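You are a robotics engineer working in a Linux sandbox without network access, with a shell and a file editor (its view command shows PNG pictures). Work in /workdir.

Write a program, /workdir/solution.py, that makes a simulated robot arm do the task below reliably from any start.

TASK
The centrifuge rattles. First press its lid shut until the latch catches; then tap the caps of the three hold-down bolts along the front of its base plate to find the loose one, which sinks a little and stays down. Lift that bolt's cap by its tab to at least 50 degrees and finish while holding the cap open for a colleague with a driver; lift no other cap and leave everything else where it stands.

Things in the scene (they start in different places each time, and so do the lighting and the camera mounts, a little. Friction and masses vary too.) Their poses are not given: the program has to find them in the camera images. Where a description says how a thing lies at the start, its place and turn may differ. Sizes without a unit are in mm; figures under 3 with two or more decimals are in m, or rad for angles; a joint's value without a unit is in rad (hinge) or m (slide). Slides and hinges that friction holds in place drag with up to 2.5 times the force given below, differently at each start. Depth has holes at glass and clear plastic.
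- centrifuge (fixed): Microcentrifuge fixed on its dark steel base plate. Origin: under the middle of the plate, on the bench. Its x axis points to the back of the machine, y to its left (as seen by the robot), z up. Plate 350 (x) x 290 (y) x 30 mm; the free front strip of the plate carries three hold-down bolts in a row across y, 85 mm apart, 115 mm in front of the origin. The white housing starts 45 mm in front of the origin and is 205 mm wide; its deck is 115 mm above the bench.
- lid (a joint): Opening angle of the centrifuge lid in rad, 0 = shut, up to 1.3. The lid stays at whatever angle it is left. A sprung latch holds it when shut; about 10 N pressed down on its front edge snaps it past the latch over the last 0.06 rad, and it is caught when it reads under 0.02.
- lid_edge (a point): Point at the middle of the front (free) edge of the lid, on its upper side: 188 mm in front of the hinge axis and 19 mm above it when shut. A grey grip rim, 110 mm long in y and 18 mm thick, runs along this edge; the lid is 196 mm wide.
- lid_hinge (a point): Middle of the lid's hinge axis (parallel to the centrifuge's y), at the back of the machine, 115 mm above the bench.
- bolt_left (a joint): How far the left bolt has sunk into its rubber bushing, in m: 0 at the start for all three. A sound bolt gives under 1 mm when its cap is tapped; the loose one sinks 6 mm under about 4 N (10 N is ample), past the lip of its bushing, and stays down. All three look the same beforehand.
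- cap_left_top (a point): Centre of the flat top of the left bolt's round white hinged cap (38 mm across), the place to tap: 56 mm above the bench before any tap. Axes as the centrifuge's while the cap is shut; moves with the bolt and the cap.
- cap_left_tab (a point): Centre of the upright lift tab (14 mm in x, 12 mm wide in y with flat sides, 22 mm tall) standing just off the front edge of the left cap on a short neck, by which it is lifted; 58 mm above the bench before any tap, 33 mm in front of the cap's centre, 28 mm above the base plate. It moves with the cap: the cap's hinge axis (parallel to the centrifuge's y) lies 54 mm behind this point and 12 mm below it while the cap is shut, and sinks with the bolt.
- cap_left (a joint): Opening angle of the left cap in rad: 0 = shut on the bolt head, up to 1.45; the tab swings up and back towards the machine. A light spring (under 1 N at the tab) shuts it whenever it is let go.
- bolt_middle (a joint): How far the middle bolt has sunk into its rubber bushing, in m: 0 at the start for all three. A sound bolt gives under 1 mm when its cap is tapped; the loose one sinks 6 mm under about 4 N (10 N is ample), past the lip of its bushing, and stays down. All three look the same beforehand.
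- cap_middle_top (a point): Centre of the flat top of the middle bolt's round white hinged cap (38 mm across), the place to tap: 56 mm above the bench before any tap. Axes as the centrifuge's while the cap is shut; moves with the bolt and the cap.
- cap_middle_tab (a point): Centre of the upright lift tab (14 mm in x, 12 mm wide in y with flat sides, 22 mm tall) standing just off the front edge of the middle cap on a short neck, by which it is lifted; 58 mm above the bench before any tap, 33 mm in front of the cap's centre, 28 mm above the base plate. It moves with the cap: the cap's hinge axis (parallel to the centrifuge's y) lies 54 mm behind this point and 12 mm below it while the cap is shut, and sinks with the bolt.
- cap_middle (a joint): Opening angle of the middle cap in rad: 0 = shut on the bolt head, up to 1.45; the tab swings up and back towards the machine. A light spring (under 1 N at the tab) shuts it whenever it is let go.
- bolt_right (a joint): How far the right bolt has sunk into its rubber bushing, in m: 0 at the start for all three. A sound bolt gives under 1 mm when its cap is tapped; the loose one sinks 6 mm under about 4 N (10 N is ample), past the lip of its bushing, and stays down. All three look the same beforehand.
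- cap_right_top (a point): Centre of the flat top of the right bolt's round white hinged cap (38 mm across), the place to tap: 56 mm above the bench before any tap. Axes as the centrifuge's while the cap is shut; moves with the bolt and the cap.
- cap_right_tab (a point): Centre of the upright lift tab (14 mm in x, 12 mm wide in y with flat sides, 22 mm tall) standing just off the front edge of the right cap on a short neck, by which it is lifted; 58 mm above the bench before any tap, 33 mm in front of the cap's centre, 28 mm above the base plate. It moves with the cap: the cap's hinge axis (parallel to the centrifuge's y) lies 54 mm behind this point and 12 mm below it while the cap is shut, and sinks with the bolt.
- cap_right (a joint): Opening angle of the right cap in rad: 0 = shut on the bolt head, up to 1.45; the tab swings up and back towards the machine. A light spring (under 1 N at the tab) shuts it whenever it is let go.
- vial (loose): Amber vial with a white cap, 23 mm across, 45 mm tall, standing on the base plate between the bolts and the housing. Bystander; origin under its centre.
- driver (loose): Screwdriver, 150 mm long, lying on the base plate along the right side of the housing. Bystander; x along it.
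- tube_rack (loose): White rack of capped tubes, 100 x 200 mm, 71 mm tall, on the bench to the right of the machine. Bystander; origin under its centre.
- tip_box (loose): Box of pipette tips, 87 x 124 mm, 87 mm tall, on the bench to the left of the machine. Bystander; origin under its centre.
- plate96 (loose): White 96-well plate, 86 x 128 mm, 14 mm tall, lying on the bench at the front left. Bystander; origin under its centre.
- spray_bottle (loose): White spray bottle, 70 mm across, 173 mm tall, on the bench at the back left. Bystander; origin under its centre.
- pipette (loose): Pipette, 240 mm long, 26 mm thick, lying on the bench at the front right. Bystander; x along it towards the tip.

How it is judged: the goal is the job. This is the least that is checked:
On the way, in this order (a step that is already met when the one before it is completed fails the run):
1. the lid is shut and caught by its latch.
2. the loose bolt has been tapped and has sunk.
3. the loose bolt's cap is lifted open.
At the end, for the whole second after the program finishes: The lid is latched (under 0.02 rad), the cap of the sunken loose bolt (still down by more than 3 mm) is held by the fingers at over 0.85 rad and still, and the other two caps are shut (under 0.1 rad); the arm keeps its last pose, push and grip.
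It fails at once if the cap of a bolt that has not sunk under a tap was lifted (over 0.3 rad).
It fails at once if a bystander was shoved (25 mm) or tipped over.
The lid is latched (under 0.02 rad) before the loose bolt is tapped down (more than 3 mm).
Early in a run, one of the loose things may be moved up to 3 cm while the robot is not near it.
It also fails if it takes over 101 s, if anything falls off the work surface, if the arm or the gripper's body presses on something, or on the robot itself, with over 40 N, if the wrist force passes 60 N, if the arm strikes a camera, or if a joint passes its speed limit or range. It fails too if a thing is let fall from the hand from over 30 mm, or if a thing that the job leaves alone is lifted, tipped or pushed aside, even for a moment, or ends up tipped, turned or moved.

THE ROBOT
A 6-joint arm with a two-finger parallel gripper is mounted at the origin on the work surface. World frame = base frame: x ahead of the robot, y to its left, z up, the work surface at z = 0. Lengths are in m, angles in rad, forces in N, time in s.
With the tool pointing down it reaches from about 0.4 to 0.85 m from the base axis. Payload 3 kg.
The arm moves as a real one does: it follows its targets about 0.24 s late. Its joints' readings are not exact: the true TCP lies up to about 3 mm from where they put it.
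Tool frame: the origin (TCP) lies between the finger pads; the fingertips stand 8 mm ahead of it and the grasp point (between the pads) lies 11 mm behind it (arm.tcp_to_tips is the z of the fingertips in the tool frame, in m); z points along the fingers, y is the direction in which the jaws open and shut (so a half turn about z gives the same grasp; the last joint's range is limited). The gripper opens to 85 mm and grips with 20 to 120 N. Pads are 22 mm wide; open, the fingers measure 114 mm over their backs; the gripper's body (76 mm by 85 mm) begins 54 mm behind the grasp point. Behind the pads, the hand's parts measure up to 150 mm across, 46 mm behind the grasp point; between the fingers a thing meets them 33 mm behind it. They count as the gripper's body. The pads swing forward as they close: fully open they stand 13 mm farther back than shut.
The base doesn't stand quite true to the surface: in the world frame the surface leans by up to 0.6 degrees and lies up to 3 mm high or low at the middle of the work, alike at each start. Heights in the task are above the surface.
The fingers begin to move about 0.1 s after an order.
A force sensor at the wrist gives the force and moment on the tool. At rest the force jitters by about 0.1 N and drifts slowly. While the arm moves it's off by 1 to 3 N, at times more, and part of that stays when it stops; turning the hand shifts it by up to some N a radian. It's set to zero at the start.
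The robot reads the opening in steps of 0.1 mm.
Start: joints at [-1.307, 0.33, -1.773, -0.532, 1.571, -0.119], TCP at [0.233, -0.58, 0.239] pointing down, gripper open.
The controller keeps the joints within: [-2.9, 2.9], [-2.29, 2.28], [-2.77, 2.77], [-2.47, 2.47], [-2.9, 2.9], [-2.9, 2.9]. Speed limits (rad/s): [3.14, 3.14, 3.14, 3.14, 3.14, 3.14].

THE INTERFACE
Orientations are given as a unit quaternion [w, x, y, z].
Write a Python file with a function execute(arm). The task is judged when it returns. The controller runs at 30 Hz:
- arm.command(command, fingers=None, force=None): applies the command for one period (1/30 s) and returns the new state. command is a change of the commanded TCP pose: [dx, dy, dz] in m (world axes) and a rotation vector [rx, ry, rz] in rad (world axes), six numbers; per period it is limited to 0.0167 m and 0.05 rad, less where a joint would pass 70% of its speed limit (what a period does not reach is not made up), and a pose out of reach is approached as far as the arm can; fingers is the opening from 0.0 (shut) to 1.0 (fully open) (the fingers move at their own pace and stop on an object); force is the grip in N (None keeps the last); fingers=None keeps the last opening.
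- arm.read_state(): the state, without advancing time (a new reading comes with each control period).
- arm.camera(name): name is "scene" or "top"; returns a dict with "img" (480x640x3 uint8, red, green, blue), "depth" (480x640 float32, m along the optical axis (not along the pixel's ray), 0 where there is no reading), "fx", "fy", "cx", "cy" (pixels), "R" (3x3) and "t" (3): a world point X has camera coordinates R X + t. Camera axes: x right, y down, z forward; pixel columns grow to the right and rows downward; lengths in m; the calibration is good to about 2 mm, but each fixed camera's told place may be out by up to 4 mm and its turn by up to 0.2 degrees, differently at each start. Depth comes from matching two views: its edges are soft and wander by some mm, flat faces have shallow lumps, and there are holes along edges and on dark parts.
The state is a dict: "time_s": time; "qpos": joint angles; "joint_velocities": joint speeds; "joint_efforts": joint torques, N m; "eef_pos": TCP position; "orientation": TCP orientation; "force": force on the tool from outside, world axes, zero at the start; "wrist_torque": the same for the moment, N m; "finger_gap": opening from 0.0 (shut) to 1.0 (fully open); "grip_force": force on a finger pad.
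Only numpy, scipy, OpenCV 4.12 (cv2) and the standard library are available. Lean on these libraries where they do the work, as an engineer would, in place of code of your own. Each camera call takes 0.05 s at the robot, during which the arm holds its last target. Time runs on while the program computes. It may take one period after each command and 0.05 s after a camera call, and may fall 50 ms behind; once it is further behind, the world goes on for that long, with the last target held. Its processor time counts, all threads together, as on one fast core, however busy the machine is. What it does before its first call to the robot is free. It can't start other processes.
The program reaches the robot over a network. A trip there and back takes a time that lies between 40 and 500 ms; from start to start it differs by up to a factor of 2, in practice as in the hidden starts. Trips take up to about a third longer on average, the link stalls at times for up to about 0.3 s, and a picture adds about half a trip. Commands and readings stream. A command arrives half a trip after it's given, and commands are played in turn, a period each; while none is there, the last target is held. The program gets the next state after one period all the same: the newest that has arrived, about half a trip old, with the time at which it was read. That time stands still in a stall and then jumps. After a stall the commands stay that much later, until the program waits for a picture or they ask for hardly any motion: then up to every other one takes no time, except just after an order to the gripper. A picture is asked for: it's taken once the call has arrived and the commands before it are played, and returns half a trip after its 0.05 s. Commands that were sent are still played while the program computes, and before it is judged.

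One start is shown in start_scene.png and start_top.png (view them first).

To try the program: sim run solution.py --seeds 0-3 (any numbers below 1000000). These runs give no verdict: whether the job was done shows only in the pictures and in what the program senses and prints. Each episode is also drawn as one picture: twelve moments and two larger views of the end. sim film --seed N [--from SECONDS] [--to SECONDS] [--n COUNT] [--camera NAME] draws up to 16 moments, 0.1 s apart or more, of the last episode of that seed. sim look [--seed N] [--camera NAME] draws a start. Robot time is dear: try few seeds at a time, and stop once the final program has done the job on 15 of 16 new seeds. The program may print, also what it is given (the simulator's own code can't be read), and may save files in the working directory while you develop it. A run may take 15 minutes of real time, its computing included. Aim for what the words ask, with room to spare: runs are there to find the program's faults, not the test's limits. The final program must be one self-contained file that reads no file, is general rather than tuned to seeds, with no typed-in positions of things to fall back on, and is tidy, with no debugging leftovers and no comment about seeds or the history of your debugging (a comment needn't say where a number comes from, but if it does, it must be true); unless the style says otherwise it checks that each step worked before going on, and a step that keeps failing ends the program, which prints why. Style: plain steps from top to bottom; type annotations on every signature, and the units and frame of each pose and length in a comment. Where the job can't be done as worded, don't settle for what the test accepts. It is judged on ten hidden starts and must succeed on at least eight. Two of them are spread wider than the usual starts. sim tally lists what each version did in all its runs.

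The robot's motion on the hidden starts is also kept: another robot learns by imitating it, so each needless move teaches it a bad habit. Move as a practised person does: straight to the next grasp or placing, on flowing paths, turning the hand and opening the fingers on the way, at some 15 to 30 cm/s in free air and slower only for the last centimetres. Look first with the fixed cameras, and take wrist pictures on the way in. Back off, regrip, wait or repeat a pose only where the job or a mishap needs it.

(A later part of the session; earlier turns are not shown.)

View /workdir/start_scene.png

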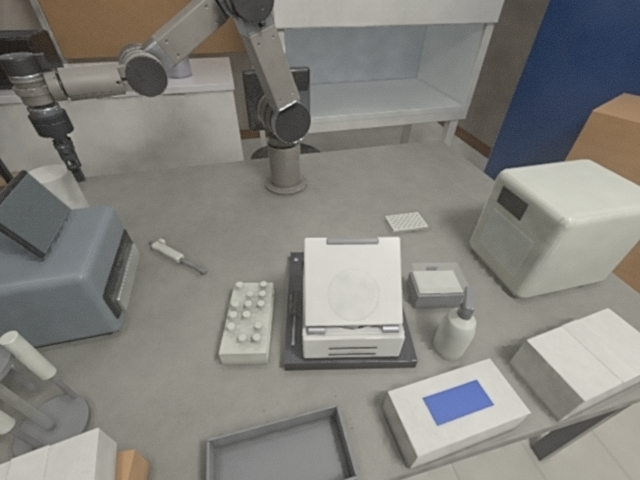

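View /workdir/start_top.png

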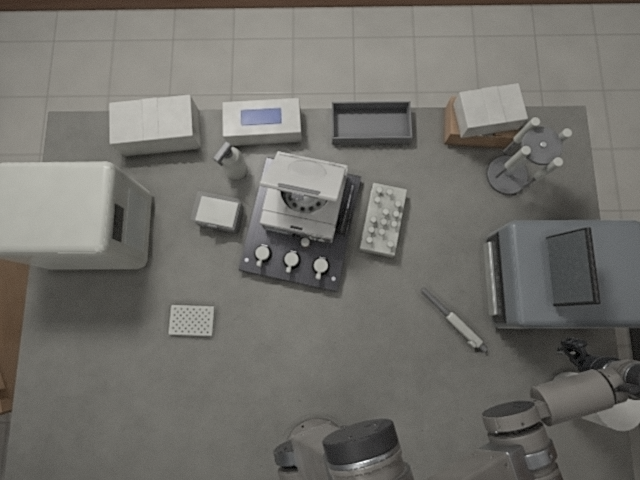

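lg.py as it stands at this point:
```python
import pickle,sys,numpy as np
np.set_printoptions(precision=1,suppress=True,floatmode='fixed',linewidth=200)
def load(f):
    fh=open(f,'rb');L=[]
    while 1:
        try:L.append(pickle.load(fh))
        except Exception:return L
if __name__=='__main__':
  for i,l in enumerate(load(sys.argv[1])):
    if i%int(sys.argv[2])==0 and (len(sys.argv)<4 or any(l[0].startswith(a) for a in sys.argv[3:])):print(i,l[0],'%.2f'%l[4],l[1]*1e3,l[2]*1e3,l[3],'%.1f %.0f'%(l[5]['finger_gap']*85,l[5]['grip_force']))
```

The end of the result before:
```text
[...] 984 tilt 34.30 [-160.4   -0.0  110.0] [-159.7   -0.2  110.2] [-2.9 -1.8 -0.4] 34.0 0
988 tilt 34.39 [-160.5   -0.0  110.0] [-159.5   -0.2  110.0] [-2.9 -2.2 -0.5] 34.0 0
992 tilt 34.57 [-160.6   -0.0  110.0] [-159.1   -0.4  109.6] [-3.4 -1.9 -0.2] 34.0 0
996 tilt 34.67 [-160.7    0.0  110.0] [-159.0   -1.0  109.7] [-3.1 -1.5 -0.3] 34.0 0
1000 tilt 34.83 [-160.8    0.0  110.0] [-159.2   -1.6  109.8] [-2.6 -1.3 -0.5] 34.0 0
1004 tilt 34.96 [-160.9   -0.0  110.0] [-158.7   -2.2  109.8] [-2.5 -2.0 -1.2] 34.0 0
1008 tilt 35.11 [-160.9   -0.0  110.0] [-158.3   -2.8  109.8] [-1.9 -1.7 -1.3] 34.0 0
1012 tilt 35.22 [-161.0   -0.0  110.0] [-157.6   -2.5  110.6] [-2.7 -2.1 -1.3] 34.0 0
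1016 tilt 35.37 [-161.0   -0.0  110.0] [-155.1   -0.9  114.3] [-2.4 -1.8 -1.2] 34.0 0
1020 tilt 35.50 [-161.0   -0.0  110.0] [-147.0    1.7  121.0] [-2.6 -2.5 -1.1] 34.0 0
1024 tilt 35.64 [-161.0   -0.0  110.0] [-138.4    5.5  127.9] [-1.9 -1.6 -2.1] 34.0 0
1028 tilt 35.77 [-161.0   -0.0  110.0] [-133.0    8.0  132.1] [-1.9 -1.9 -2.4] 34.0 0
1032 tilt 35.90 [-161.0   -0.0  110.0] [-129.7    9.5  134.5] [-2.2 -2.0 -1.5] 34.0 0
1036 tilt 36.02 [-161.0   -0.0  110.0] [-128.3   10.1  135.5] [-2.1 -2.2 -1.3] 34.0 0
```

```bash
cd /workdir; cat > kin.py <<'E'
from lg import *
from scipy.spatial.transform import Rotation as Rot
from scipy.optimize import least_squares
np.set_printoptions(precision=3)
L=load('data/l_601.pkl')
for l in L[960::8]:print(l[5]['qpos'],l[5]['eef_pos'])
Q=np.array([l[5]['qpos'] for l in L[::5]]);P=np.array([l[5]['eef_pos'] for l in L[::5]])
Rm=Rot.from_quat(np.roll([l[5]['orientation'] for l in L[::5]],-1,axis=1))
# planar model
r=np.hypot(P[:,0],P[:,1]);tz=Rm.apply([0,0,1])
rad=np.c_[np.cos(Q[:,0]),np.sin(Q[:,0]),0*r]
a2=Q[:,1];a3=Q[:,1]-Q[:,2];a4=a3+Q[:,3]
rows=[];b=[]
for i in range(len(Q)):
    cs=[]
    for a in(a2[i],a3[i],a4[i]):
        cs+= [rad[i]*np.sin(a)+np.array([0,0,np.cos(a)]),rad[i]*np.cos(a)-np.array([0,0,np.sin(a)])]
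    cs=cs[:5]+[tz[i],np.array([0,0,1.]),rad[i],np.cross([0,0,1],rad[i])]
    rows.append(np.array(cs).T);b.append(P[i])
A=np.vstack(rows);b=np.hstack(b);x=np.linalg.lstsq(A,b,rcond=None)[0];print(x,abs(A@x-b).max())
d=pickle.load(open('data/e_601.pkl','rb'));import cv2
p=d[1];cv2.imwrite('a.png',np.vstack([np.hstack([cv2.resize(p[k]['img'][y:y+240,x:x+280,::-1],None,fx=3,fy=3,interpolation=2) for k,y,x in r]) for r in((('a',150,200),('b',80,160)),(('c',150,200),('d',80,160)))]))
E
python3 kin.py
```

View /workdir/a.png

```text
[-0.326  0.294 -2.470 -1.195  1.571  0.051] [ 0.453 -0.075  0.111]
[-0.326  0.294 -2.470 -1.195  1.571  0.051] [ 0.453 -0.075  0.111]
[-0.326  0.303 -2.482 -1.231  1.571  0.051] [ 0.453 -0.075  0.111]
[-0.326  0.345 -2.524 -1.366  1.571  0.051] [ 0.453 -0.075  0.110]
[-0.326  0.442 -2.585 -1.613  1.570  0.051] [ 0.454 -0.075  0.110]
[-0.326  0.561 -2.631 -1.861  1.564  0.051] [ 0.453 -0.076  0.110]
[-0.325  0.757 -2.664 -2.200  1.557  0.051] [ 0.454 -0.078  0.110]
[-0.316  0.893 -2.661 -2.422  1.546  0.057] [ 0.457 -0.077  0.114]
[-0.296  0.911 -2.615 -2.465  1.526  0.072] [ 0.475 -0.078  0.128]
[-0.285  0.911 -2.589 -2.469  1.516  0.079] [ 0.485 -0.077  0.135]
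[ 0.362 -0.000  0.315  0.000  0.232  0.219  0.276 -0.000  0.074] 1.4988010832439613e-15
```

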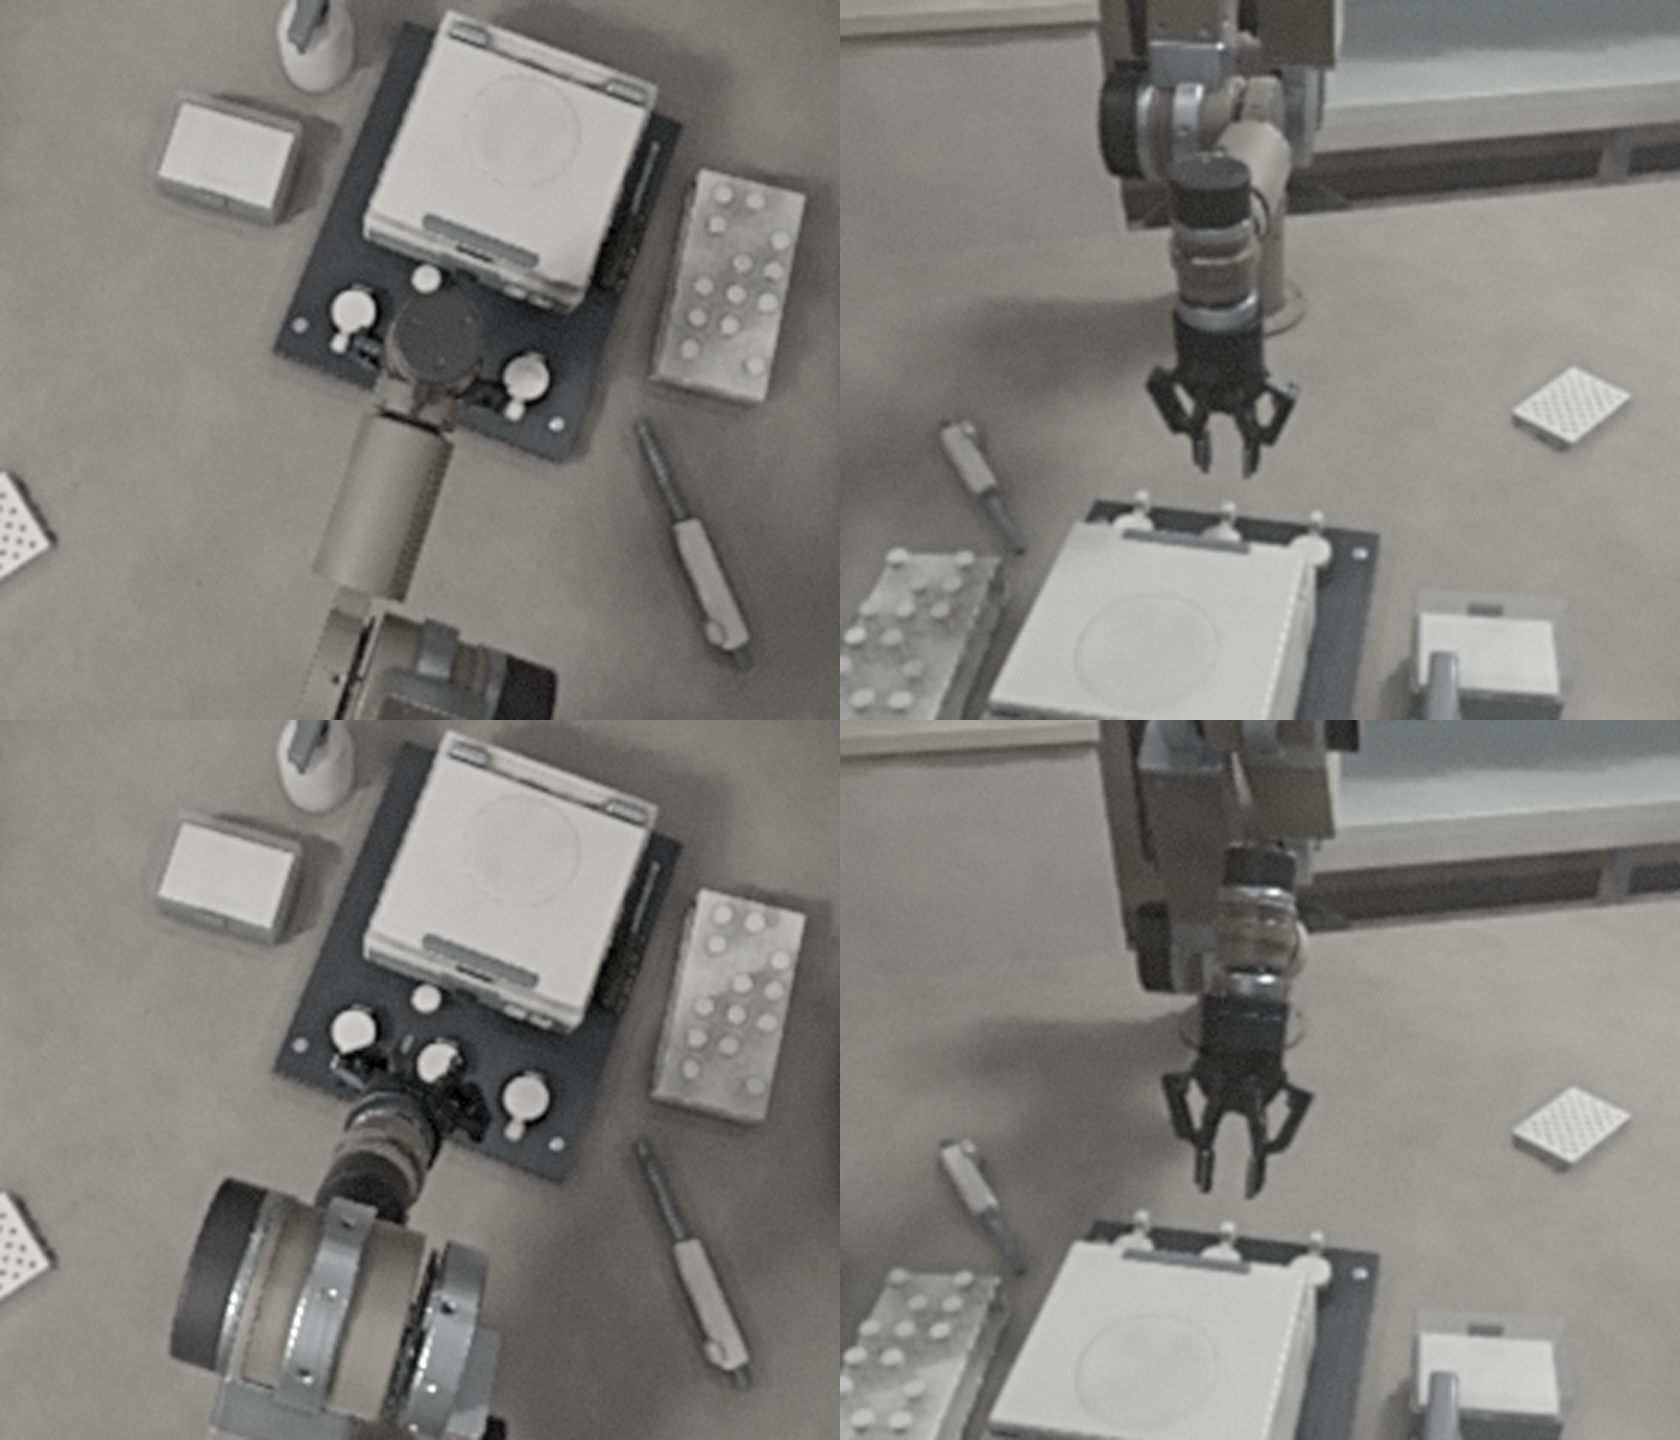

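```bash
cd /workdir; cat > solution.py <<'E'
"""Latch the centrifuge's lid, tap its three bolt caps and hold the loose bolt's cap open.

Units are m, rad, N and s. Two frames are used:
  world    the robot's base frame.
  machine  the centrifuge's frame: origin on the bench under the middle of the base plate,
           x to the back, y to the left, z up.
The hand points down throughout, with its jaws along the machine's y.
"""
from dataclasses import dataclass
from itertools import combinations
from typing import Any, Optional

import cv2
import numpy as np
from scipy import ndimage
from scipy.interpolate import CubicSpline
from scipy.spatial.transform import Rotation

# The centrifuge (m, machine frame).
LID_HINGE = np.array([0.150, 0.0, 0.115])  # x is measured from depth pictures
LID_TOP = 0.019  # upper side of the shut lid above its hinge
LID_REACH = 0.188  # front edge of the lid from its hinge
BOLT_PITCH = 0.085
CAP_RADIUS = 0.019
CAP_TOPS = np.array([[-0.115, side * BOLT_PITCH, 0.056] for side in (-1, 0, 1)])
CAP_NAMES = ("right", "middle", "left")
CAP_HINGE = np.array([0.021, 0.0, -0.010])  # from the centre of the cap's top
TAB_PIVOT = np.array([-0.033, 0.0, 0.006])  # middle of the tab's gripped part, from the same point
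TAB_WIDTH = 0.012
VIAL_CLEARANCE = 0.090  # fingertip height that passes over the vial and the tabs

# The robot.
PERIOD = 1 / 30  # s
JAW_SPAN = 0.085  # m
PAD_HALF_WIDTH = 0.011  # m
GRIP_FORCE = 20.0  # N; light, so that the tab can pivot between the pads
ACCELERATION = 0.7  # m/s^2
UP = np.array([0.0, 0.0, 1.0])

# The job.
LID_FORCE = 20.0  # N
TAP_FORCE = 14.0  # N
CREEP_SPEED = 0.008  # m/s
CREEP_LEAD = 0.003  # m by which the target may run ahead of the hand, which bounds the force
SUNK_DEPTH = 0.003  # m below the other two caps
CAP_OPEN_ANGLE = 1.15  # rad
ATTEMPTS = 3


class StepFailed(Exception):
    """A step did not work; the message says why."""


@dataclass
class Frame:
    """The machine frame's pose in the world."""

    origin: np.ndarray  # m, world
    axes: np.ndarray  # columns: the machine's x, y and z in the world

    def to_world(self, points: np.ndarray) -> np.ndarray:
        return points @ self.axes.T + self.origin

    def from_world(self, points: np.ndarray) -> np.ndarray:
        return (points - self.origin) @ self.axes


# ---------------------------------------------------------------- seeing


def point_cloud(view: dict) -> np.ndarray:
    """Every other valid depth pixel as a point (m, world)."""
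    rows, cols = 2 * np.argwhere(view["depth"][::2, ::2] > 0).T
    rays = np.c_[(cols - view["cx"]) / view["fx"], (rows - view["cy"]) / view["fy"], np.ones(len(rows))]
    return (rays * view["depth"][rows, cols, None] - view["t"]) @ view["R"]


def fit_bench(cloud: np.ndarray) -> np.ndarray:
    """The bench as (a, b, c) in z = a x + b y + c (m, world)."""
    points = cloud[(abs(cloud[:, 0] - 0.55) < 0.35) & (abs(cloud[:, 1]) < 0.45)]
    design = np.c_[points[:, :2], np.ones(len(points))]
    plane = np.zeros(3)
    for band in (0.015, 0.008, 0.005):  # m
        near = abs(points[:, 2] - design @ plane) < band
        plane = np.linalg.lstsq(design[near], points[near, 2], rcond=None)[0]
    return plane


def brightness_at_cap_level(view: dict, bench: np.ndarray, x: np.ndarray, y: np.ndarray) -> np.ndarray:
    """The picture's brightness over the places x, y (m, world) at the height of the caps' tops."""
    z = bench[0] * x + bench[1] * y + bench[2] + CAP_TOPS[0, 2]
    seen = (np.stack([x, y, z], axis=-1) @ view["R"].T + view["t"]).astype(np.float32)
    cols = np.float32(view["fx"]) * seen[..., 0] / seen[..., 2] + np.float32(view["cx"])
    rows = np.float32(view["fy"]) * seen[..., 1] / seen[..., 2] + np.float32(view["cy"])
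    grey = cv2.cvtColor(view["img"], cv2.COLOR_RGB2GRAY).astype(np.float32)
    return cv2.remap(grey, cols, rows, cv2.INTER_CUBIC, borderMode=cv2.BORDER_REPLICATE)


def find_cap_row(view: dict, bench: np.ndarray) -> Optional[np.ndarray]:
    """Rough centres (m, world x and y) of three bright discs in an even row, right to left."""
    cell, half = 0.003, 11  # m per grid cell; cells from the template's middle to its side
    x, y = np.meshgrid(np.arange(0.25, 0.90, cell), np.arange(-0.50, 0.50, cell), indexing="ij")
    plan = np.log(np.maximum(brightness_at_cap_level(view, bench, x, y), 0) + 10)
    disc = (np.hypot(*np.mgrid[-half:half + 1, -half:half + 1]) * cell < CAP_RADIUS).astype(np.float32)
    match = np.pad(cv2.matchTemplate(plan, disc, cv2.TM_CCOEFF_NORMED), half)
    peaks = (match == ndimage.maximum_filter(match, 9)) & (match > 0.5)
    strongest = np.argsort(-match[peaks])[:12]
    centres = np.c_[x[peaks], y[peaks]][strongest]
    for triple in sorted(combinations(range(len(centres)), 3), key=sum):
        row = centres[list(triple)]
        row = row[np.argsort(row[:, 1])]
        span_error = abs(np.linalg.norm(row[2] - row[0]) - 2 * BOLT_PITCH)
        if span_error < 0.008 and np.linalg.norm(row[1] - row.mean(axis=0)) < 0.005:
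            return row
    return None


def refine_cap(view: dict, bench: np.ndarray, centre: np.ndarray, yaw: float) -> np.ndarray:
    """A cap's centre (m, world x and y) from its outline, leaving out the tab and the hinge."""
    angles = yaw + np.radians(np.r_[30:151:6, 210:331:6])
    spokes = np.c_[np.cos(angles), np.sin(angles)]
    radii = CAP_RADIUS + np.arange(-0.007, 0.007, 0.0005)  # m
    for _ in range(3):
        places = centre + spokes[:, None] * radii[:, None]
        profiles = brightness_at_cap_level(view, bench, places[..., 0], places[..., 1])
        weights = np.minimum(np.gradient(profiles, axis=1), 0) ** 2 + 1e-9
        outline = weights @ radii / weights.sum(axis=1)
        centre = centre + np.linalg.lstsq(np.c_[spokes, np.ones(len(spokes))], outline, rcond=None)[0][:2]
    return centre


def find_machine(view: dict) -> Optional[Frame]:
    """The machine frame from the row of caps, provided the housing stands behind that row."""
    cloud = point_cloud(view)
    bench = fit_bench(cloud)
    row = find_cap_row(view, bench)
    if row is None:
        return None
    yaw = np.arctan2(row[0, 0] - row[2, 0], row[2, 1] - row[0, 1])
    row = np.array([refine_cap(view, bench, centre, yaw) for centre in row])
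    row = np.c_[row, row @ bench[:2] + bench[2] + CAP_TOPS[0, 2]]  # m, world
    left, up = row[2] - row[0], np.r_[-bench[:2], 1.0]
    axes = np.array([np.cross(left, up), left, up]).T
    axes /= np.linalg.norm(axes, axis=0)
    frame = Frame(row.mean(axis=0) - axes @ CAP_TOPS[1], axes)
    x, y, z = frame.from_world(cloud).T
    deck = z[(abs(x + 0.02) < 0.015) & (abs(y) < 0.09)]
    return frame if len(deck) and np.median(deck) > 0.10 else None


def find_lid_angle(view: dict, frame: Frame) -> Optional[float]:
    """The lid's opening (rad) from the depth points on its upper side."""
    x, y, z = (frame.from_world(point_cloud(view)) - LID_HINGE).T
    radius = np.hypot(x, z)
    on_lid = (abs(y) < 0.085) & (z > 0.01) & (x < 0.01) & (radius > 0.10) & (radius < 0.17)
    if on_lid.sum() < 50:
        return None
    return float(np.median(np.arctan2(z, -x)[on_lid] - np.arcsin(LID_TOP / radius[on_lid])))


# ---------------------------------------------------------------- moving


class Hand:
    """Drives the point midway between the fingertips (m, machine frame)."""

    def __init__(self, arm: Any, frame: Frame) -> None:
        self.arm = arm
        self.frame = frame
        self.state = arm.read_state()
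        self.target = self.tips()  # m, machine
        self.attitude = Rotation.from_quat(np.roll(self.state["orientation"], -1))  # commanded, world
        self.opening = JAW_SPAN  # m, commanded
        self.forces = [self.state["force"] @ frame.axes]  # N, machine; one reading a period
        self.force_zero = np.zeros(3)  # N, machine

    def tips(self) -> np.ndarray:
        """The measured fingertip point (m, machine)."""
        return self.frame.from_world(self.state["eef_pos"]) - self.arm.tcp_to_tips * UP

    def gap(self) -> float:
        """The measured opening (m)."""
        return self.state["finger_gap"] * JAW_SPAN

    def force(self) -> np.ndarray:
        """The contact force on the hand (N, machine)."""
        return np.mean(self.forces[-2:], axis=0) - self.force_zero

    def tare(self) -> None:
        """Take the latest readings, which must come from free air, as zero force."""
        self.force_zero = np.median(self.forces[-8:], axis=0)

    def step(self, target: np.ndarray, turn: np.ndarray = np.zeros(3)) -> None:
        """Command target (m, machine) and a further turn (rotation vector, world) for one period."""
        shift = self.frame.axes @ (target - self.target)  # m, world
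        self.state = self.arm.command(np.r_[shift, turn], fingers=self.opening / JAW_SPAN, force=GRIP_FORCE)
        self.target = target
        self.attitude = Rotation.from_rotvec(turn) * self.attitude
        self.forces.append(self.state["force"] @ self.frame.axes)

    def plan(self, points: list, speeds: Any, end_speed: float) -> np.ndarray:
        """One target a period along a smooth curve from here through points (m, machine).

        speeds (m/s) is the limit on the leg to each point, or one limit for all.
        """
        knots = np.vstack([self.target, *points])
        chord = np.r_[0, np.cumsum(np.sqrt(np.linalg.norm(np.diff(knots, axis=0), axis=1)))]
        curve = CubicSpline(chord, knots, bc_type="natural")
        u = np.linspace(0, chord[-1], 300)
        length = np.r_[0, np.cumsum(np.linalg.norm(np.diff(curve(u), axis=0), axis=1))]
        bend = np.linalg.norm(np.cross(curve(u, 1), curve(u, 2)), axis=1) / np.linalg.norm(curve(u, 1), axis=1) ** 3
        leg_limit = np.broadcast_to(speeds, len(points))[np.searchsorted(chord[1:-1], u)]
        limit = np.minimum(leg_limit, np.sqrt(ACCELERATION / (bend + 1e-6)))
        limit[0], limit[-1] = 0.0, end_speed
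        speed = np.sqrt((limit ** 2 + 2 * ACCELERATION * abs(length[:, None] - length)).min(axis=1))
        time = np.r_[0, np.cumsum(2 * np.diff(length) / (speed[1:] + speed[:-1]))]
        ticks = np.linspace(0, time[-1], int(np.ceil(time[-1] / PERIOD)) + 1)[1:]
        return curve(np.interp(ticks, time, u))

    def glide(self, points: list, speeds: Any, end_speed: float = 0.0) -> None:
        """Move through points (m, machine) without stopping; see plan."""
        for target in self.plan(points, speeds, end_speed):
            self.step(target)

    def settle(self) -> None:
        """Wait until the readings show that the hand has caught up with its target."""
        for _ in range(60):
            if np.linalg.norm(self.tips() - self.target) < 0.002:
                return
            self.step(self.target)
        raise StepFailed("the hand did not reach its target")

    def press_direction(self) -> np.ndarray:
        """Motion (machine) per unit of descent while pressing.

        Under an upward force the arm gives outwards as well as upwards; drawing the hand
        towards the base as it descends keeps it from wedging on the surface.
        """
        heading = self.state["qpos"][0]
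        return np.array([-0.7 * np.cos(heading), -0.7 * np.sin(heading), 0.0]) @ self.frame.axes - UP

    def press(self, force: float, floor: float) -> Optional[float]:
        """Creep down until force (N) is met, and return the fingertips' height there (m, machine).

        Returns None if that force is not met above the height floor (m, machine).
        """
        direction = self.press_direction()
        for _ in range(300):
            height = self.tips()[2]
            if self.force()[2] > force:
                return height
            if height < floor:
                break
            room = self.target[2] - (height - CREEP_LEAD)
            self.step(self.target + direction * np.clip(room, 0, CREEP_SPEED * PERIOD))
        return None


def swing(offset: np.ndarray, angle: float) -> np.ndarray:
    """An offset from a hinge (m, machine) after the lid or cap has opened by angle (rad)."""
    return Rotation.from_euler("y", angle).apply(offset)


# ---------------------------------------------------------------- the steps


def look(arm: Any) -> tuple[Frame, float]:
    """Find the machine frame and the lid's opening (rad) with the fixed cameras."""
    for _ in range(ATTEMPTS):
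        frame = find_machine(arm.camera("top"))
        lid_angle = find_lid_angle(arm.camera("scene"), frame) if frame else None
        if lid_angle is not None:
            return frame, lid_angle
    raise StepFailed("the cameras did not find the centrifuge's caps and lid")


def on_lid(angle: float) -> np.ndarray:
    """The fingertip point (m, machine) that rests just behind the lid's edge at angle (rad)."""
    corner = LID_HINGE + swing(np.array([0.005 - LID_REACH, 0.0, LID_TOP]), angle)
    return corner + [PAD_HALF_WIDTH, 0.0, 0.0]


def lower_lid(hand: Hand, lid_angle: float) -> None:
    """Rise from the start, pass over the lid's edge and sweep the lid down into its latch."""
    start, edge = hand.target, on_lid(lid_angle)  # m, machine
    cruise = max(start[2] + 0.07, edge[2] + 0.05)  # m, machine
    over_edge = edge + [0.012, -0.05, 0.045]
    climbed = np.r_[(0.75 * start + 0.25 * over_edge)[:2] - [0.02, 0.0], cruise]
    sweep = [on_lid(angle) for angle in np.linspace(lid_angle + 0.1, 0.12, 6)]
    points = [climbed, over_edge, *sweep, on_lid(0.04)]
    path = hand.plan(points, [0.30, 0.30, 0.15, 0.08] + [0.12] * 4 + [0.03], CREEP_SPEED)

    # The hand turns and the fingers shut on the way to the lid.
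    downward = Rotation.from_matrix(hand.frame.axes) * Rotation.from_euler("x", np.pi)  # world
    turn = (downward * hand.attitude.inv()).as_rotvec()
    arrival = int(np.argmin(np.linalg.norm(path - over_edge, axis=1)))
    shares = np.diff(0.5 - 0.5 * np.cos(np.linspace(0, np.pi, arrival + 1)))
    hand.opening = 0.0
    for target, share in zip(path, shares):
        hand.step(target, share * turn)
    hand.tare()
    for target in path[arrival:]:
        hand.step(target)


def latch_lid(hand: Hand) -> float:
    """Press the lid home. Returns how far above its expected height it stopped (m)."""
    shut = on_lid(0.0)[2]  # m, machine
    for attempt in range(ATTEMPTS):
        height = hand.press(LID_FORCE + 5 * attempt, shut - 0.010)
        if height is None:
            raise StepFailed("the fingers did not meet the shut lid")
        if height < shut + 0.005:
            return height - shut
    raise StepFailed(f"the lid stops {1000 * (height - shut):.0f} mm short of shut")


def tap_caps(hand: Hand, height_error: float) -> np.ndarray:
    """Tap the three caps in turn. Returns the height at which each stopped (m, machine)."""
    heights = []
    for name, top in zip(CAP_NAMES, CAP_TOPS):
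        hover = top + [0.002, 0.0, height_error] - 0.004 * hand.press_direction()  # m, machine
        here = hand.target
        if here[2] > VIAL_CLEARANCE:  # off the lid and round the front of the housing
            way = [here + [-0.018, -0.012, 0.016], np.array([hover[0] + 0.012, 0.8 * hover[1], here[2] - 0.005])]
        else:
            way = [np.r_[(0.85 * here + 0.15 * hover)[:2], VIAL_CLEARANCE - 0.004],
                   np.r_[(0.15 * here + 0.85 * hover)[:2], VIAL_CLEARANCE - 0.004]]
        hand.glide([*way, hover + 0.010 * UP, hover], [0.20, 0.20, 0.20, 0.05], CREEP_SPEED)
        hand.tare()
        height = hand.press(TAP_FORCE, top[2] + height_error - 0.012)
        if height is None:
            raise StepFailed(f"the fingers did not meet the {name} cap")
        heights.append(height)
    return np.array(heights)


def find_loose_bolt(hand: Hand, height_error: float) -> tuple[int, np.ndarray]:
    """Tap until one cap stays down. Returns its index and its top's centre (m, machine)."""
    for _ in range(2):
        heights = tap_caps(hand, height_error)
        print("Cap heights (mm):", np.round(1000 * heights, 1))
        lowest, second, _ = np.argsort(heights)
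        if heights[second] - heights[lowest] > SUNK_DEPTH:
            return lowest, np.r_[CAP_TOPS[lowest, :2], heights[lowest] + 0.001]
    raise StepFailed("no single bolt sank under the taps")


def holds_tab(hand: Hand) -> bool:
    """Whether the pads are clamped on something as wide as a tab."""
    return abs(hand.gap() - TAB_WIDTH) < 0.002 and hand.state["grip_force"] > 0.4 * GRIP_FORCE


def grip_tab(hand: Hand, top: np.ndarray) -> bool:
    """Grip the upper part of the tab of the cap whose top is at top (m, machine)."""
    grip = top + [TAB_PIVOT[0] - 0.001, 0.0, 0.0005]  # m, machine; level with the cap's top, so clear of it
    here = hand.target
    way = [np.r_[(0.85 * here + 0.15 * grip)[:2], VIAL_CLEARANCE - 0.004],
           np.r_[(0.1 * here + 0.9 * grip)[:2], VIAL_CLEARANCE - 0.004], grip + 0.015 * UP, grip]
    for target in hand.plan(way, [0.20, 0.20, 0.20, 0.05], 0.0):
        if hand.tips()[2] > top[2] + 0.010 or target[2] > VIAL_CLEARANCE - 0.005:
            hand.opening = 0.036
        hand.step(target)
    hand.settle()
    hand.tare()

    # Shut the fingers gently, giving way sideways to the one that touches first.
    for _ in range(150):
        hand.opening = max(0.0, hand.opening - 0.025 * PERIOD)
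        side_force = hand.force()[1]
        if holds_tab(hand) and abs(side_force) < 3.0:
            return True
        if hand.gap() < 0.5 * TAB_WIDTH:
            break
        hand.step(hand.target + [0.0, np.clip(0.0003 * side_force, -0.005, 0.005) * PERIOD, 0.0])
    return False


def lift_cap(hand: Hand) -> bool:
    """Carry the tab round the cap's hinge. Returns whether it is still held at the end."""
    lever = TAB_PIVOT - CAP_HINGE  # m, machine
    centre = hand.target - lever
    hand.glide([centre + swing(lever, angle) for angle in np.linspace(0, CAP_OPEN_ANGLE, 8)[1:]], 0.05)
    hand.settle()
    for _ in range(8):
        hand.step(hand.target)
    return holds_tab(hand)


def hold_cap_open(hand: Hand, top: np.ndarray) -> None:
    """Grip and lift the cap whose top is at top (m, machine)."""
    for _ in range(ATTEMPTS):
        if grip_tab(hand, top) and lift_cap(hand):
            return
    raise StepFailed("the tab could not be held")


def execute(arm: Any) -> None:
    try:
        frame, lid_angle = look(arm)
        hand = Hand(arm, frame)
        lower_lid(hand, lid_angle)
        height_error = latch_lid(hand)
        loose, top = find_loose_bolt(hand, height_error)
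        hold_cap_open(hand, top)
        print(f"Done: the lid is latched and the cap of the loose {CAP_NAMES[loose]} bolt is held open.")
    except StepFailed as reason:
        print(f"Stopped: {reason}.")
E
cat > mk.sh <<'E'
cat solution.py - > dbg.py <<'F'

import pickle,sys
_step=Hand.step;_init=Hand.__init__;_exec=execute
def init(self,arm,frame):
    _init(self,arm,frame);self.id=int(frame.origin[0]*1e4);self.fh=open('/workdir/data/l_%d.pkl'%self.id,'wb');global H;H=self
    print('log',self.id,frame.origin.round(3),'yaw %.2f'%np.arctan2(frame.axes[1,0],frame.axes[0,0]))
def step(self,*a):
    _step(self,*a);f=sys._getframe(1);n=f.f_code.co_name
    if n in('glide','press','settle'):n=n+':'+f.f_back.f_code.co_name
    pickle.dump((n,self.target,self.tips(),self.force(),self.state['time_s'],self.state),self.fh);self.fh.flush()
Hand.step=step;Hand.__init__=init
def execute(arm):
    _exec(arm)
    for i in range(30):H.step(H.target)
    pickle.dump((arm.camera('scene'),arm.camera('top'),H.frame.origin,H.frame.axes,H.target),open('/workdir/data/f_%d.pkl'%H.id,'wb'))
F
E
sh mk.sh; sim run dbg.py --seeds 0-1
```

```text
seed 0: ran (17.74 s)
  peaks (forces smoothed over 0.04 s; joint_speed as a share of its limit): {'wrist_N': 18.1, 'joint_speed': 0.17}
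  printed:
    log 6018 [ 0.602 -0.133  0.   ] yaw -0.38
    Stopped: the fingers did not meet the shut lid.
seed 1: ran (19.18 s)
  peaks (forces smoothed over 0.04 s; joint_speed as a share of its limit): {'wrist_N': 16.97, 'joint_speed': 0.19}
  printed:
    log 6079 [0.608 0.128 0.003] yaw -0.16
    Stopped: the fingers did not meet the shut lid.
seed 0 drawn, picture: /workdir/pics/film_11_0.png
seed 1 drawn, picture: /workdir/pics/film_11_1.png
2 run
```

```bash
cd /workdir; python3 lg.py data/l_6018.pkl 4 | sed -n '22,85p'; python3 lg.py data/l_6079.pkl 4 | sed -n '45,75p'
```

```text
84 lower_lid 3.39 [ 25.9   0.5 239.5] [ 42.5 -20.8 271.7] [-0.3 -0.8 -0.6] 0.0 0
88 lower_lid 3.52 [ 17.4  -0.3 230.4] [ 41.9  -8.7 263.2] [ 0.1  0.7 -0.1] 0.0 0
92 lower_lid 3.63 [  8.2   0.0 217.4] [ 36.6  -3.0 253.0] [-0.5 -0.3 -0.6] 0.0 0
96 lower_lid 3.78 [ -0.1   0.0 203.8] [ 28.1  -1.0 238.6] [ 0.4 -0.3  0.5] 0.0 0
100 lower_lid 3.92 [ -7.2  -0.0 189.5] [ 19.8  -0.8 228.4] [-0.6 -1.6  4.2] 0.0 2
104 lower_lid 4.03 [-13.0   0.0 174.7] [ 13.3  -0.6 219.6] [-1.2 -1.2  4.6] 0.0 2
108 lower_lid 4.19 [-17.4   0.0 160.0] [  3.0  -0.6 204.4] [ 2.9 -2.3  1.5] 0.0 1
112 lower_lid 4.31 [-18.9  -0.0 153.6] [ -2.9  -0.4 195.8] [ 2.9 -0.7  1.7] 0.0 1
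116 lower_lid 4.42 [-19.7  -0.0 149.7] [ -8.2  -0.4 184.1] [ 0.1 -1.3  2.5] 0.0 1
120 lower_lid 4.58 [-20.4  -0.0 145.7] [-14.0  -0.4 168.2] [-1.1 -1.4  2.5] 0.0 1
124 lower_lid 4.72 [-21.0  -0.0 141.9] [-16.8  -0.4 159.3] [ 1.7 -2.1  2.2] -0.0 1
128 press:latch_lid 4.86 [-21.1   0.0 141.3] [-18.6  -0.3 152.7] [ 2.1 -1.2  1.7] -0.0 1
132 press:latch_lid 4.98 [-21.1   0.0 141.3] [-19.7  -0.3 148.1] [ 2.1 -0.9  2.0] -0.0 1
136 press:latch_lid 5.12 [-21.1   0.0 141.3] [-20.5  -0.2 144.3] [ 1.7 -0.9  1.8] -0.0 1
140 press:latch_lid 5.23 [-21.7  -0.0 140.5] [-20.6  -0.2 143.3] [-0.7 -1.3  7.3] -0.0 4
144 press:latch_lid 5.38 [-22.1  -0.0 139.9] [-20.6  -0.2 142.8] [-2.9 -1.4  9.4] -0.0 5
148 press:latch_lid 5.52 [-22.3  -0.0 139.6] [-20.6  -0.2 142.5] [-2.4 -1.5 11.2] -0.0 6
152 press:latch_lid 5.66 [-22.4  -0.0 139.4] [-20.7  -0.2 142.4] [-1.4 -1.2 13.6] -0.0 7
156 press:latch_lid 5.78 [-22.5  -0.0 139.3] [-20.7  -0.2 142.2] [-0.4 -1.3 15.1] -0.0 8
160 press:latch_lid 5.92 [-22.6  -0.0 139.2] [-20.8  -0.2 142.2] [ 0.4 -1.1 16.2] -0.0 8
164 press:latch_lid 6.05 [-22.6  -0.0 139.1] [-20.8  -0.2 142.1] [ 0.9 -1.1 16.8] -0.0 8
168 press:latch_lid 6.18 [-22.6  -0.1 139.1] [-20.8  -0.2 142.1] [ 1.3 -1.0 17.2] -0.0 9
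172 press:latch_lid 6.29 [-22.7  -0.1 139.1] [-20.8  -0.2 142.1] [ 1.5 -1.1 17.4] -0.0 9
176 press:latch_lid 6.46 [-22.7  -0.1 139.0] [-20.8  -0.2 142.0] [ 1.8 -1.0 17.6] -0.0 9
180 press:latch_lid 6.58 [-22.7  -0.1 139.0] [-20.8  -0.2 142.0] [ 1.9 -0.9 17.8] -0.0 9
184 press:latch_lid 6.72 [-22.7  -0.1 139.0] [-20.8  -0.2 142.0] [ 2.0 -0.9 18.0] -0.0 9
188 press:latch_lid 6.86 [-22.7  -0.1 139.0] [-20.8  -0.2 142.0] [ 2.0 -0.9 17.9] -0.0 9
192 press:latch_lid 6.99 [-22.7  -0.1 139.0] [-20.8  -0.2 142.0] [ 2.1 -0.8 18.0] -0.0 9
196 press:latch_lid 7.10 [-22.7  -0.1 139.0] [-20.8  -0.2 142.0] [ 2.1 -0.8 17.9] -0.0 9
200 press:latch_lid 7.25 [-22.7  -0.1 139.0] [-20.8  -0.2 142.0] [ 2.1 -0.9 18.0] -0.0 9
204 press:latch_lid 7.38 [-22.7  -0.1 139.0] [-20.8  -0.2 142.0] [ 2.2 -0.8 18.1] -0.0 9
208 press:latch_lid 7.51 [-22.7  -0.1 139.0] [-20.8  -0.2 142.0] [ 2.1 -0.9 18.0] -0.0 9
212 press:latch_lid 7.65 [-22.7  -0.1 139.0] [-20.8  -0.2 142.0] [ 2.2 -0.9 18.1] -0.0 9
216 press:latch_lid 7.79 [-22.7  -0.1 139.0] [-20.8  -0.2 142.0] [ 2.2 -0.8 18.0] -0.0 9
220 press:latch_lid 7.92 [-22.7  -0.1 139.0] [-20.8  -0.2 142.0] [ 2.2 -0.9 18.1] -0.0 9
224 press:latch_lid 8.05 [-22.7  -0.1 139.0] [-20.8  -0.2 142.0] [ 2.2 -0.8 18.0] -0.0 9
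228 press:latch_lid 8.18 [-22.7  -0.1 139.0] [-20.8  -0.2 142.0] [ 2.2 -0.8 18.1] -0.0 9
232 press:latch_lid 8.32 [-22.7  -0.1 139.0] [-20.8  -0.2 142.0] [ 2.2 -0.8 18.0] -0.0 9
236 press:latch_lid 8.44 [-22.7  -0.1 139.0] [-20.8  -0.2 142.0] [ 2.2 -0.8 18.0] -0.0 9
240 press:latch_lid 8.58 [-22.7  -0.1 139.0] [-20.8  -0.2 142.0] [ 2.2 -0.8 18.1] -0.0 9
244 press:latch_lid 8.71 [-22.7  -0.1 139.0] [-20.8  -0.2 142.0] [ 2.2 -0.9 18.0] -0.0 9
248 press:latch_lid 8.82 [-22.7  -0.1 139.0] [-20.8  -0.2 142.0] [ 2.2 -0.9 18.0] -0.0 9
252 press:latch_lid 8.97 [-22.7  -0.1 139.0] [-20.8  -0.2 142.0] [ 2.3 -0.9 18.0] -0.0 9
256 press:latch_lid 9.12 [-22.7  -0.1 139.0] [-20.8  -0.2 142.0] [ 2.1 -0.8 18.1] -0.0 9
260 press:latch_lid 9.23 [-22.7  -0.1 139.0] [-20.8  -0.2 142.0] [ 2.2 -0.9 18.1] -0.0 9
264 press:latch_lid 9.38 [-22.7  -0.1 139.0] [-20.8  -0.2 142.0] [ 2.2 -0.8 18.0] -0.0 9
268 press:latch_lid 9.52 [-22.7  -0.1 139.0] [-20.8  -0.2 142.0] [ 2.2 -0.9 18.0] -0.0 9
272 press:latch_lid 9.66 [-22.7  -0.1 139.0] [-20.8  -0.2 142.0] [ 2.3 -0.9 18.1] -0.0 9
276 press:latch_lid 9.76 [-22.7  -0.1 139.0] [-20.8  -0.2 142.0] [ 2.2 -0.9 18.0] -0.0 9
280 press:latch_lid 9.90 [-22.7  -0.1 139.0] [-20.8  -0.2 142.0] [ 2.2 -0.9 18.0] -0.0 9
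284 press:latch_lid 10.05 [-22.7  -0.1 139.0] [-20.8  -0.2 142.0] [ 2.2 -1.0 18.1] -0.0 9
288 press:latch_lid 10.18 [-22.7  -0.1 139.0] [-20.8  -0.2 142.0] [ 2.2 -0.9 18.1] -0.0 9
292 press:latch_lid 10.32 [-22.7  -0.1 139.0] [-20.8  -0.2 142.0] [ 2.2 -0.9 18.1] -0.0 9
296 press:latch_lid 10.45 [-22.7  -0.1 139.0] [-20.8  -0.2 142.0] [ 2.2 -0.9 18.1] -0.0 9
300 press:latch_lid 10.58 [-22.7  -0.1 139.0] [-20.8  -0.2 142.0] [ 2.3 -0.9 18.1] -0.0 9
304 press:latch_lid 10.72 [-22.7  -0.1 139.0] [-20.8  -0.2 142.0] [ 2.2 -1.0 18.1] -0.0 9
308 press:latch_lid 10.83 [-22.7  -0.1 139.0] [-20.8  -0.2 142.0] [ 2.2 -0.9 18.0] -0.0 9
312 press:latch_lid 10.98 [-22.7  -0.1 139.0] [-20.8  -0.2 142.0] [ 2.3 -0.9 18.1] -0.0 9
316 press:latch_lid 11.12 [-22.7  -0.1 139.0] [-20.8  -0.2 142.0] [ 2.2 -1.0 18.0] -0.0 9
320 press:latch_lid 11.26 [-22.7  -0.1 139.0] [-20.8  -0.2 142.0] [ 2.3 -1.0 18.1] -0.0 9
324 press:latch_lid 11.38 [-22.7  -0.1 139.0] [-20.8  -0.2 142.0] [ 2.2 -1.0 18.0] -0.0 9
328 press:latch_lid 11.49 [-22.7  -0.1 139.0] [-20.8  -0.2 142.0] [ 2.2 -0.9 18.1] -0.0 9
332 press:latch_lid 11.66 [-22.7  -0.1 139.0] [-20.8  -0.2 142.0] [ 2.2 -0.9 18.1] -0.0 9
336 press:latch_lid 11.77 [-22.7  -0.1 139.0] [-20.8  -0.2 142.0] [ 2.3 -1.0 18.0] -0.0 9
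176 press:latch_lid 6.64 [-22.2  -0.3 139.7] [-20.7  -0.2 142.6] [-3.4 -0.8  9.5] 0.0 4
180 press:latch_lid 6.80 [-22.3  -0.3 139.5] [-20.7  -0.2 142.5] [-3.1 -0.7 11.0] 0.0 5
184 press:latch_lid 6.93 [-22.4  -0.3 139.4] [-20.8  -0.2 142.3] [-2.0 -0.3 13.0] 0.0 6
188 press:latch_lid 7.08 [-22.5  -0.3 139.3] [-20.8  -0.2 142.2] [-0.7 -0.0 14.7] 0.0 7
192 press:latch_lid 7.20 [-22.5  -0.4 139.2] [-20.8  -0.2 142.2] [-0.1  0.1 15.3] 0.0 7
196 press:latch_lid 7.34 [-22.6  -0.4 139.1] [-20.8  -0.2 142.1] [ 0.4  0.2 16.0] 0.0 8
200 press:latch_lid 7.47 [-22.6  -0.4 139.1] [-20.9  -0.2 142.1] [ 0.7  0.3 16.6] 0.0 8
204 press:latch_lid 7.61 [-22.6  -0.4 139.1] [-20.9  -0.2 142.1] [ 1.0  0.4 16.9] 0.0 8
208 press:latch_lid 7.72 [-22.6  -0.4 139.0] [-20.9  -0.2 142.0] [ 1.3  0.4 17.0] 0.0 8
212 press:latch_lid 7.84 [-22.6  -0.4 139.0] [-20.9  -0.2 142.0] [ 1.4  0.5 17.3] 0.0 8
216 press:latch_lid 8.02 [-22.6  -0.4 139.0] [-20.9  -0.2 142.0] [ 1.6  0.5 17.5] 0.0 8
220 press:latch_lid 8.15 [-22.7  -0.4 139.0] [-20.9  -0.2 142.0] [ 1.7  0.5 17.6] 0.0 8
224 press:latch_lid 8.21 [-22.7  -0.4 139.0] [-20.9  -0.2 142.0] [ 1.7  0.6 17.5] 0.0 8
228 press:latch_lid 8.39 [-22.7  -0.4 139.0] [-20.9  -0.2 142.0] [ 1.8  0.6 17.7] 0.0 8
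232 press:latch_lid 8.55 [-22.7  -0.4 139.0] [-20.9  -0.2 142.0] [ 1.8  0.6 17.8] 0.0 8
236 press:latch_lid 8.67 [-22.7  -0.4 139.0] [-20.9  -0.2 142.0] [ 1.8  0.6 17.8] 0.0 8
240 press:latch_lid 8.82 [-22.7  -0.4 139.0] [-20.9  -0.2 142.0] [ 1.9  0.5 17.8] 0.0 8
244 press:latch_lid 8.92 [-22.7  -0.4 139.0] [-20.9  -0.2 142.0] [ 1.8  0.6 17.7] 0.0 8
248 press:latch_lid 9.07 [-22.7  -0.4 139.0] [-20.9  -0.2 142.0] [ 1.8  0.6 17.7] 0.0 8
252 press:latch_lid 9.20 [-22.7  -0.4 139.0] [-20.9  -0.2 142.0] [ 1.8  0.6 17.7] 0.0 8
256 press:latch_lid 9.33 [-22.7  -0.4 139.0] [-20.9  -0.2 142.0] [ 2.0  0.6 17.8] 0.0 8
260 press:latch_lid 9.48 [-22.7  -0.4 139.0] [-20.9  -0.2 142.0] [ 1.9  0.6 17.9] 0.0 8
264 press:latch_lid 9.61 [-22.7  -0.4 139.0] [-20.9  -0.2 142.0] [ 1.9  0.6 17.8] 0.0 8
268 press:latch_lid 9.74 [-22.7  -0.4 139.0] [-20.9  -0.2 142.0] [ 1.9  0.6 17.9] 0.0 8
272 press:latch_lid 9.88 [-22.7  -0.4 139.0] [-20.9  -0.2 142.0] [ 1.9  0.6 17.8] 0.0 8
276 press:latch_lid 9.98 [-22.7  -0.4 139.0] [-20.9  -0.2 142.0] [ 1.9  0.7 17.8] 0.0 8
280 press:latch_lid 10.15 [-22.7  -0.4 139.0] [-20.9  -0.2 142.0] [ 1.9  0.7 17.8] 0.0 8
284 press:latch_lid 10.28 [-22.7  -0.4 139.0] [-20.9  -0.2 142.0] [ 1.9  0.6 17.7] 0.0 8
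288 press:latch_lid 10.42 [-22.7  -0.4 139.0] [-20.9  -0.2 142.0] [ 2.0  0.7 17.8] 0.0 8
292 press:latch_lid 10.55 [-22.7  -0.4 139.0] [-20.9  -0.2 142.0] [ 2.0  0.6 17.9] 0.0 8
296 press:latch_lid 10.68 [-22.7  -0.4 139.0] [-20.9  -0.2 142.0] [ 1.9  0.6 17.8] 0.0 8
```

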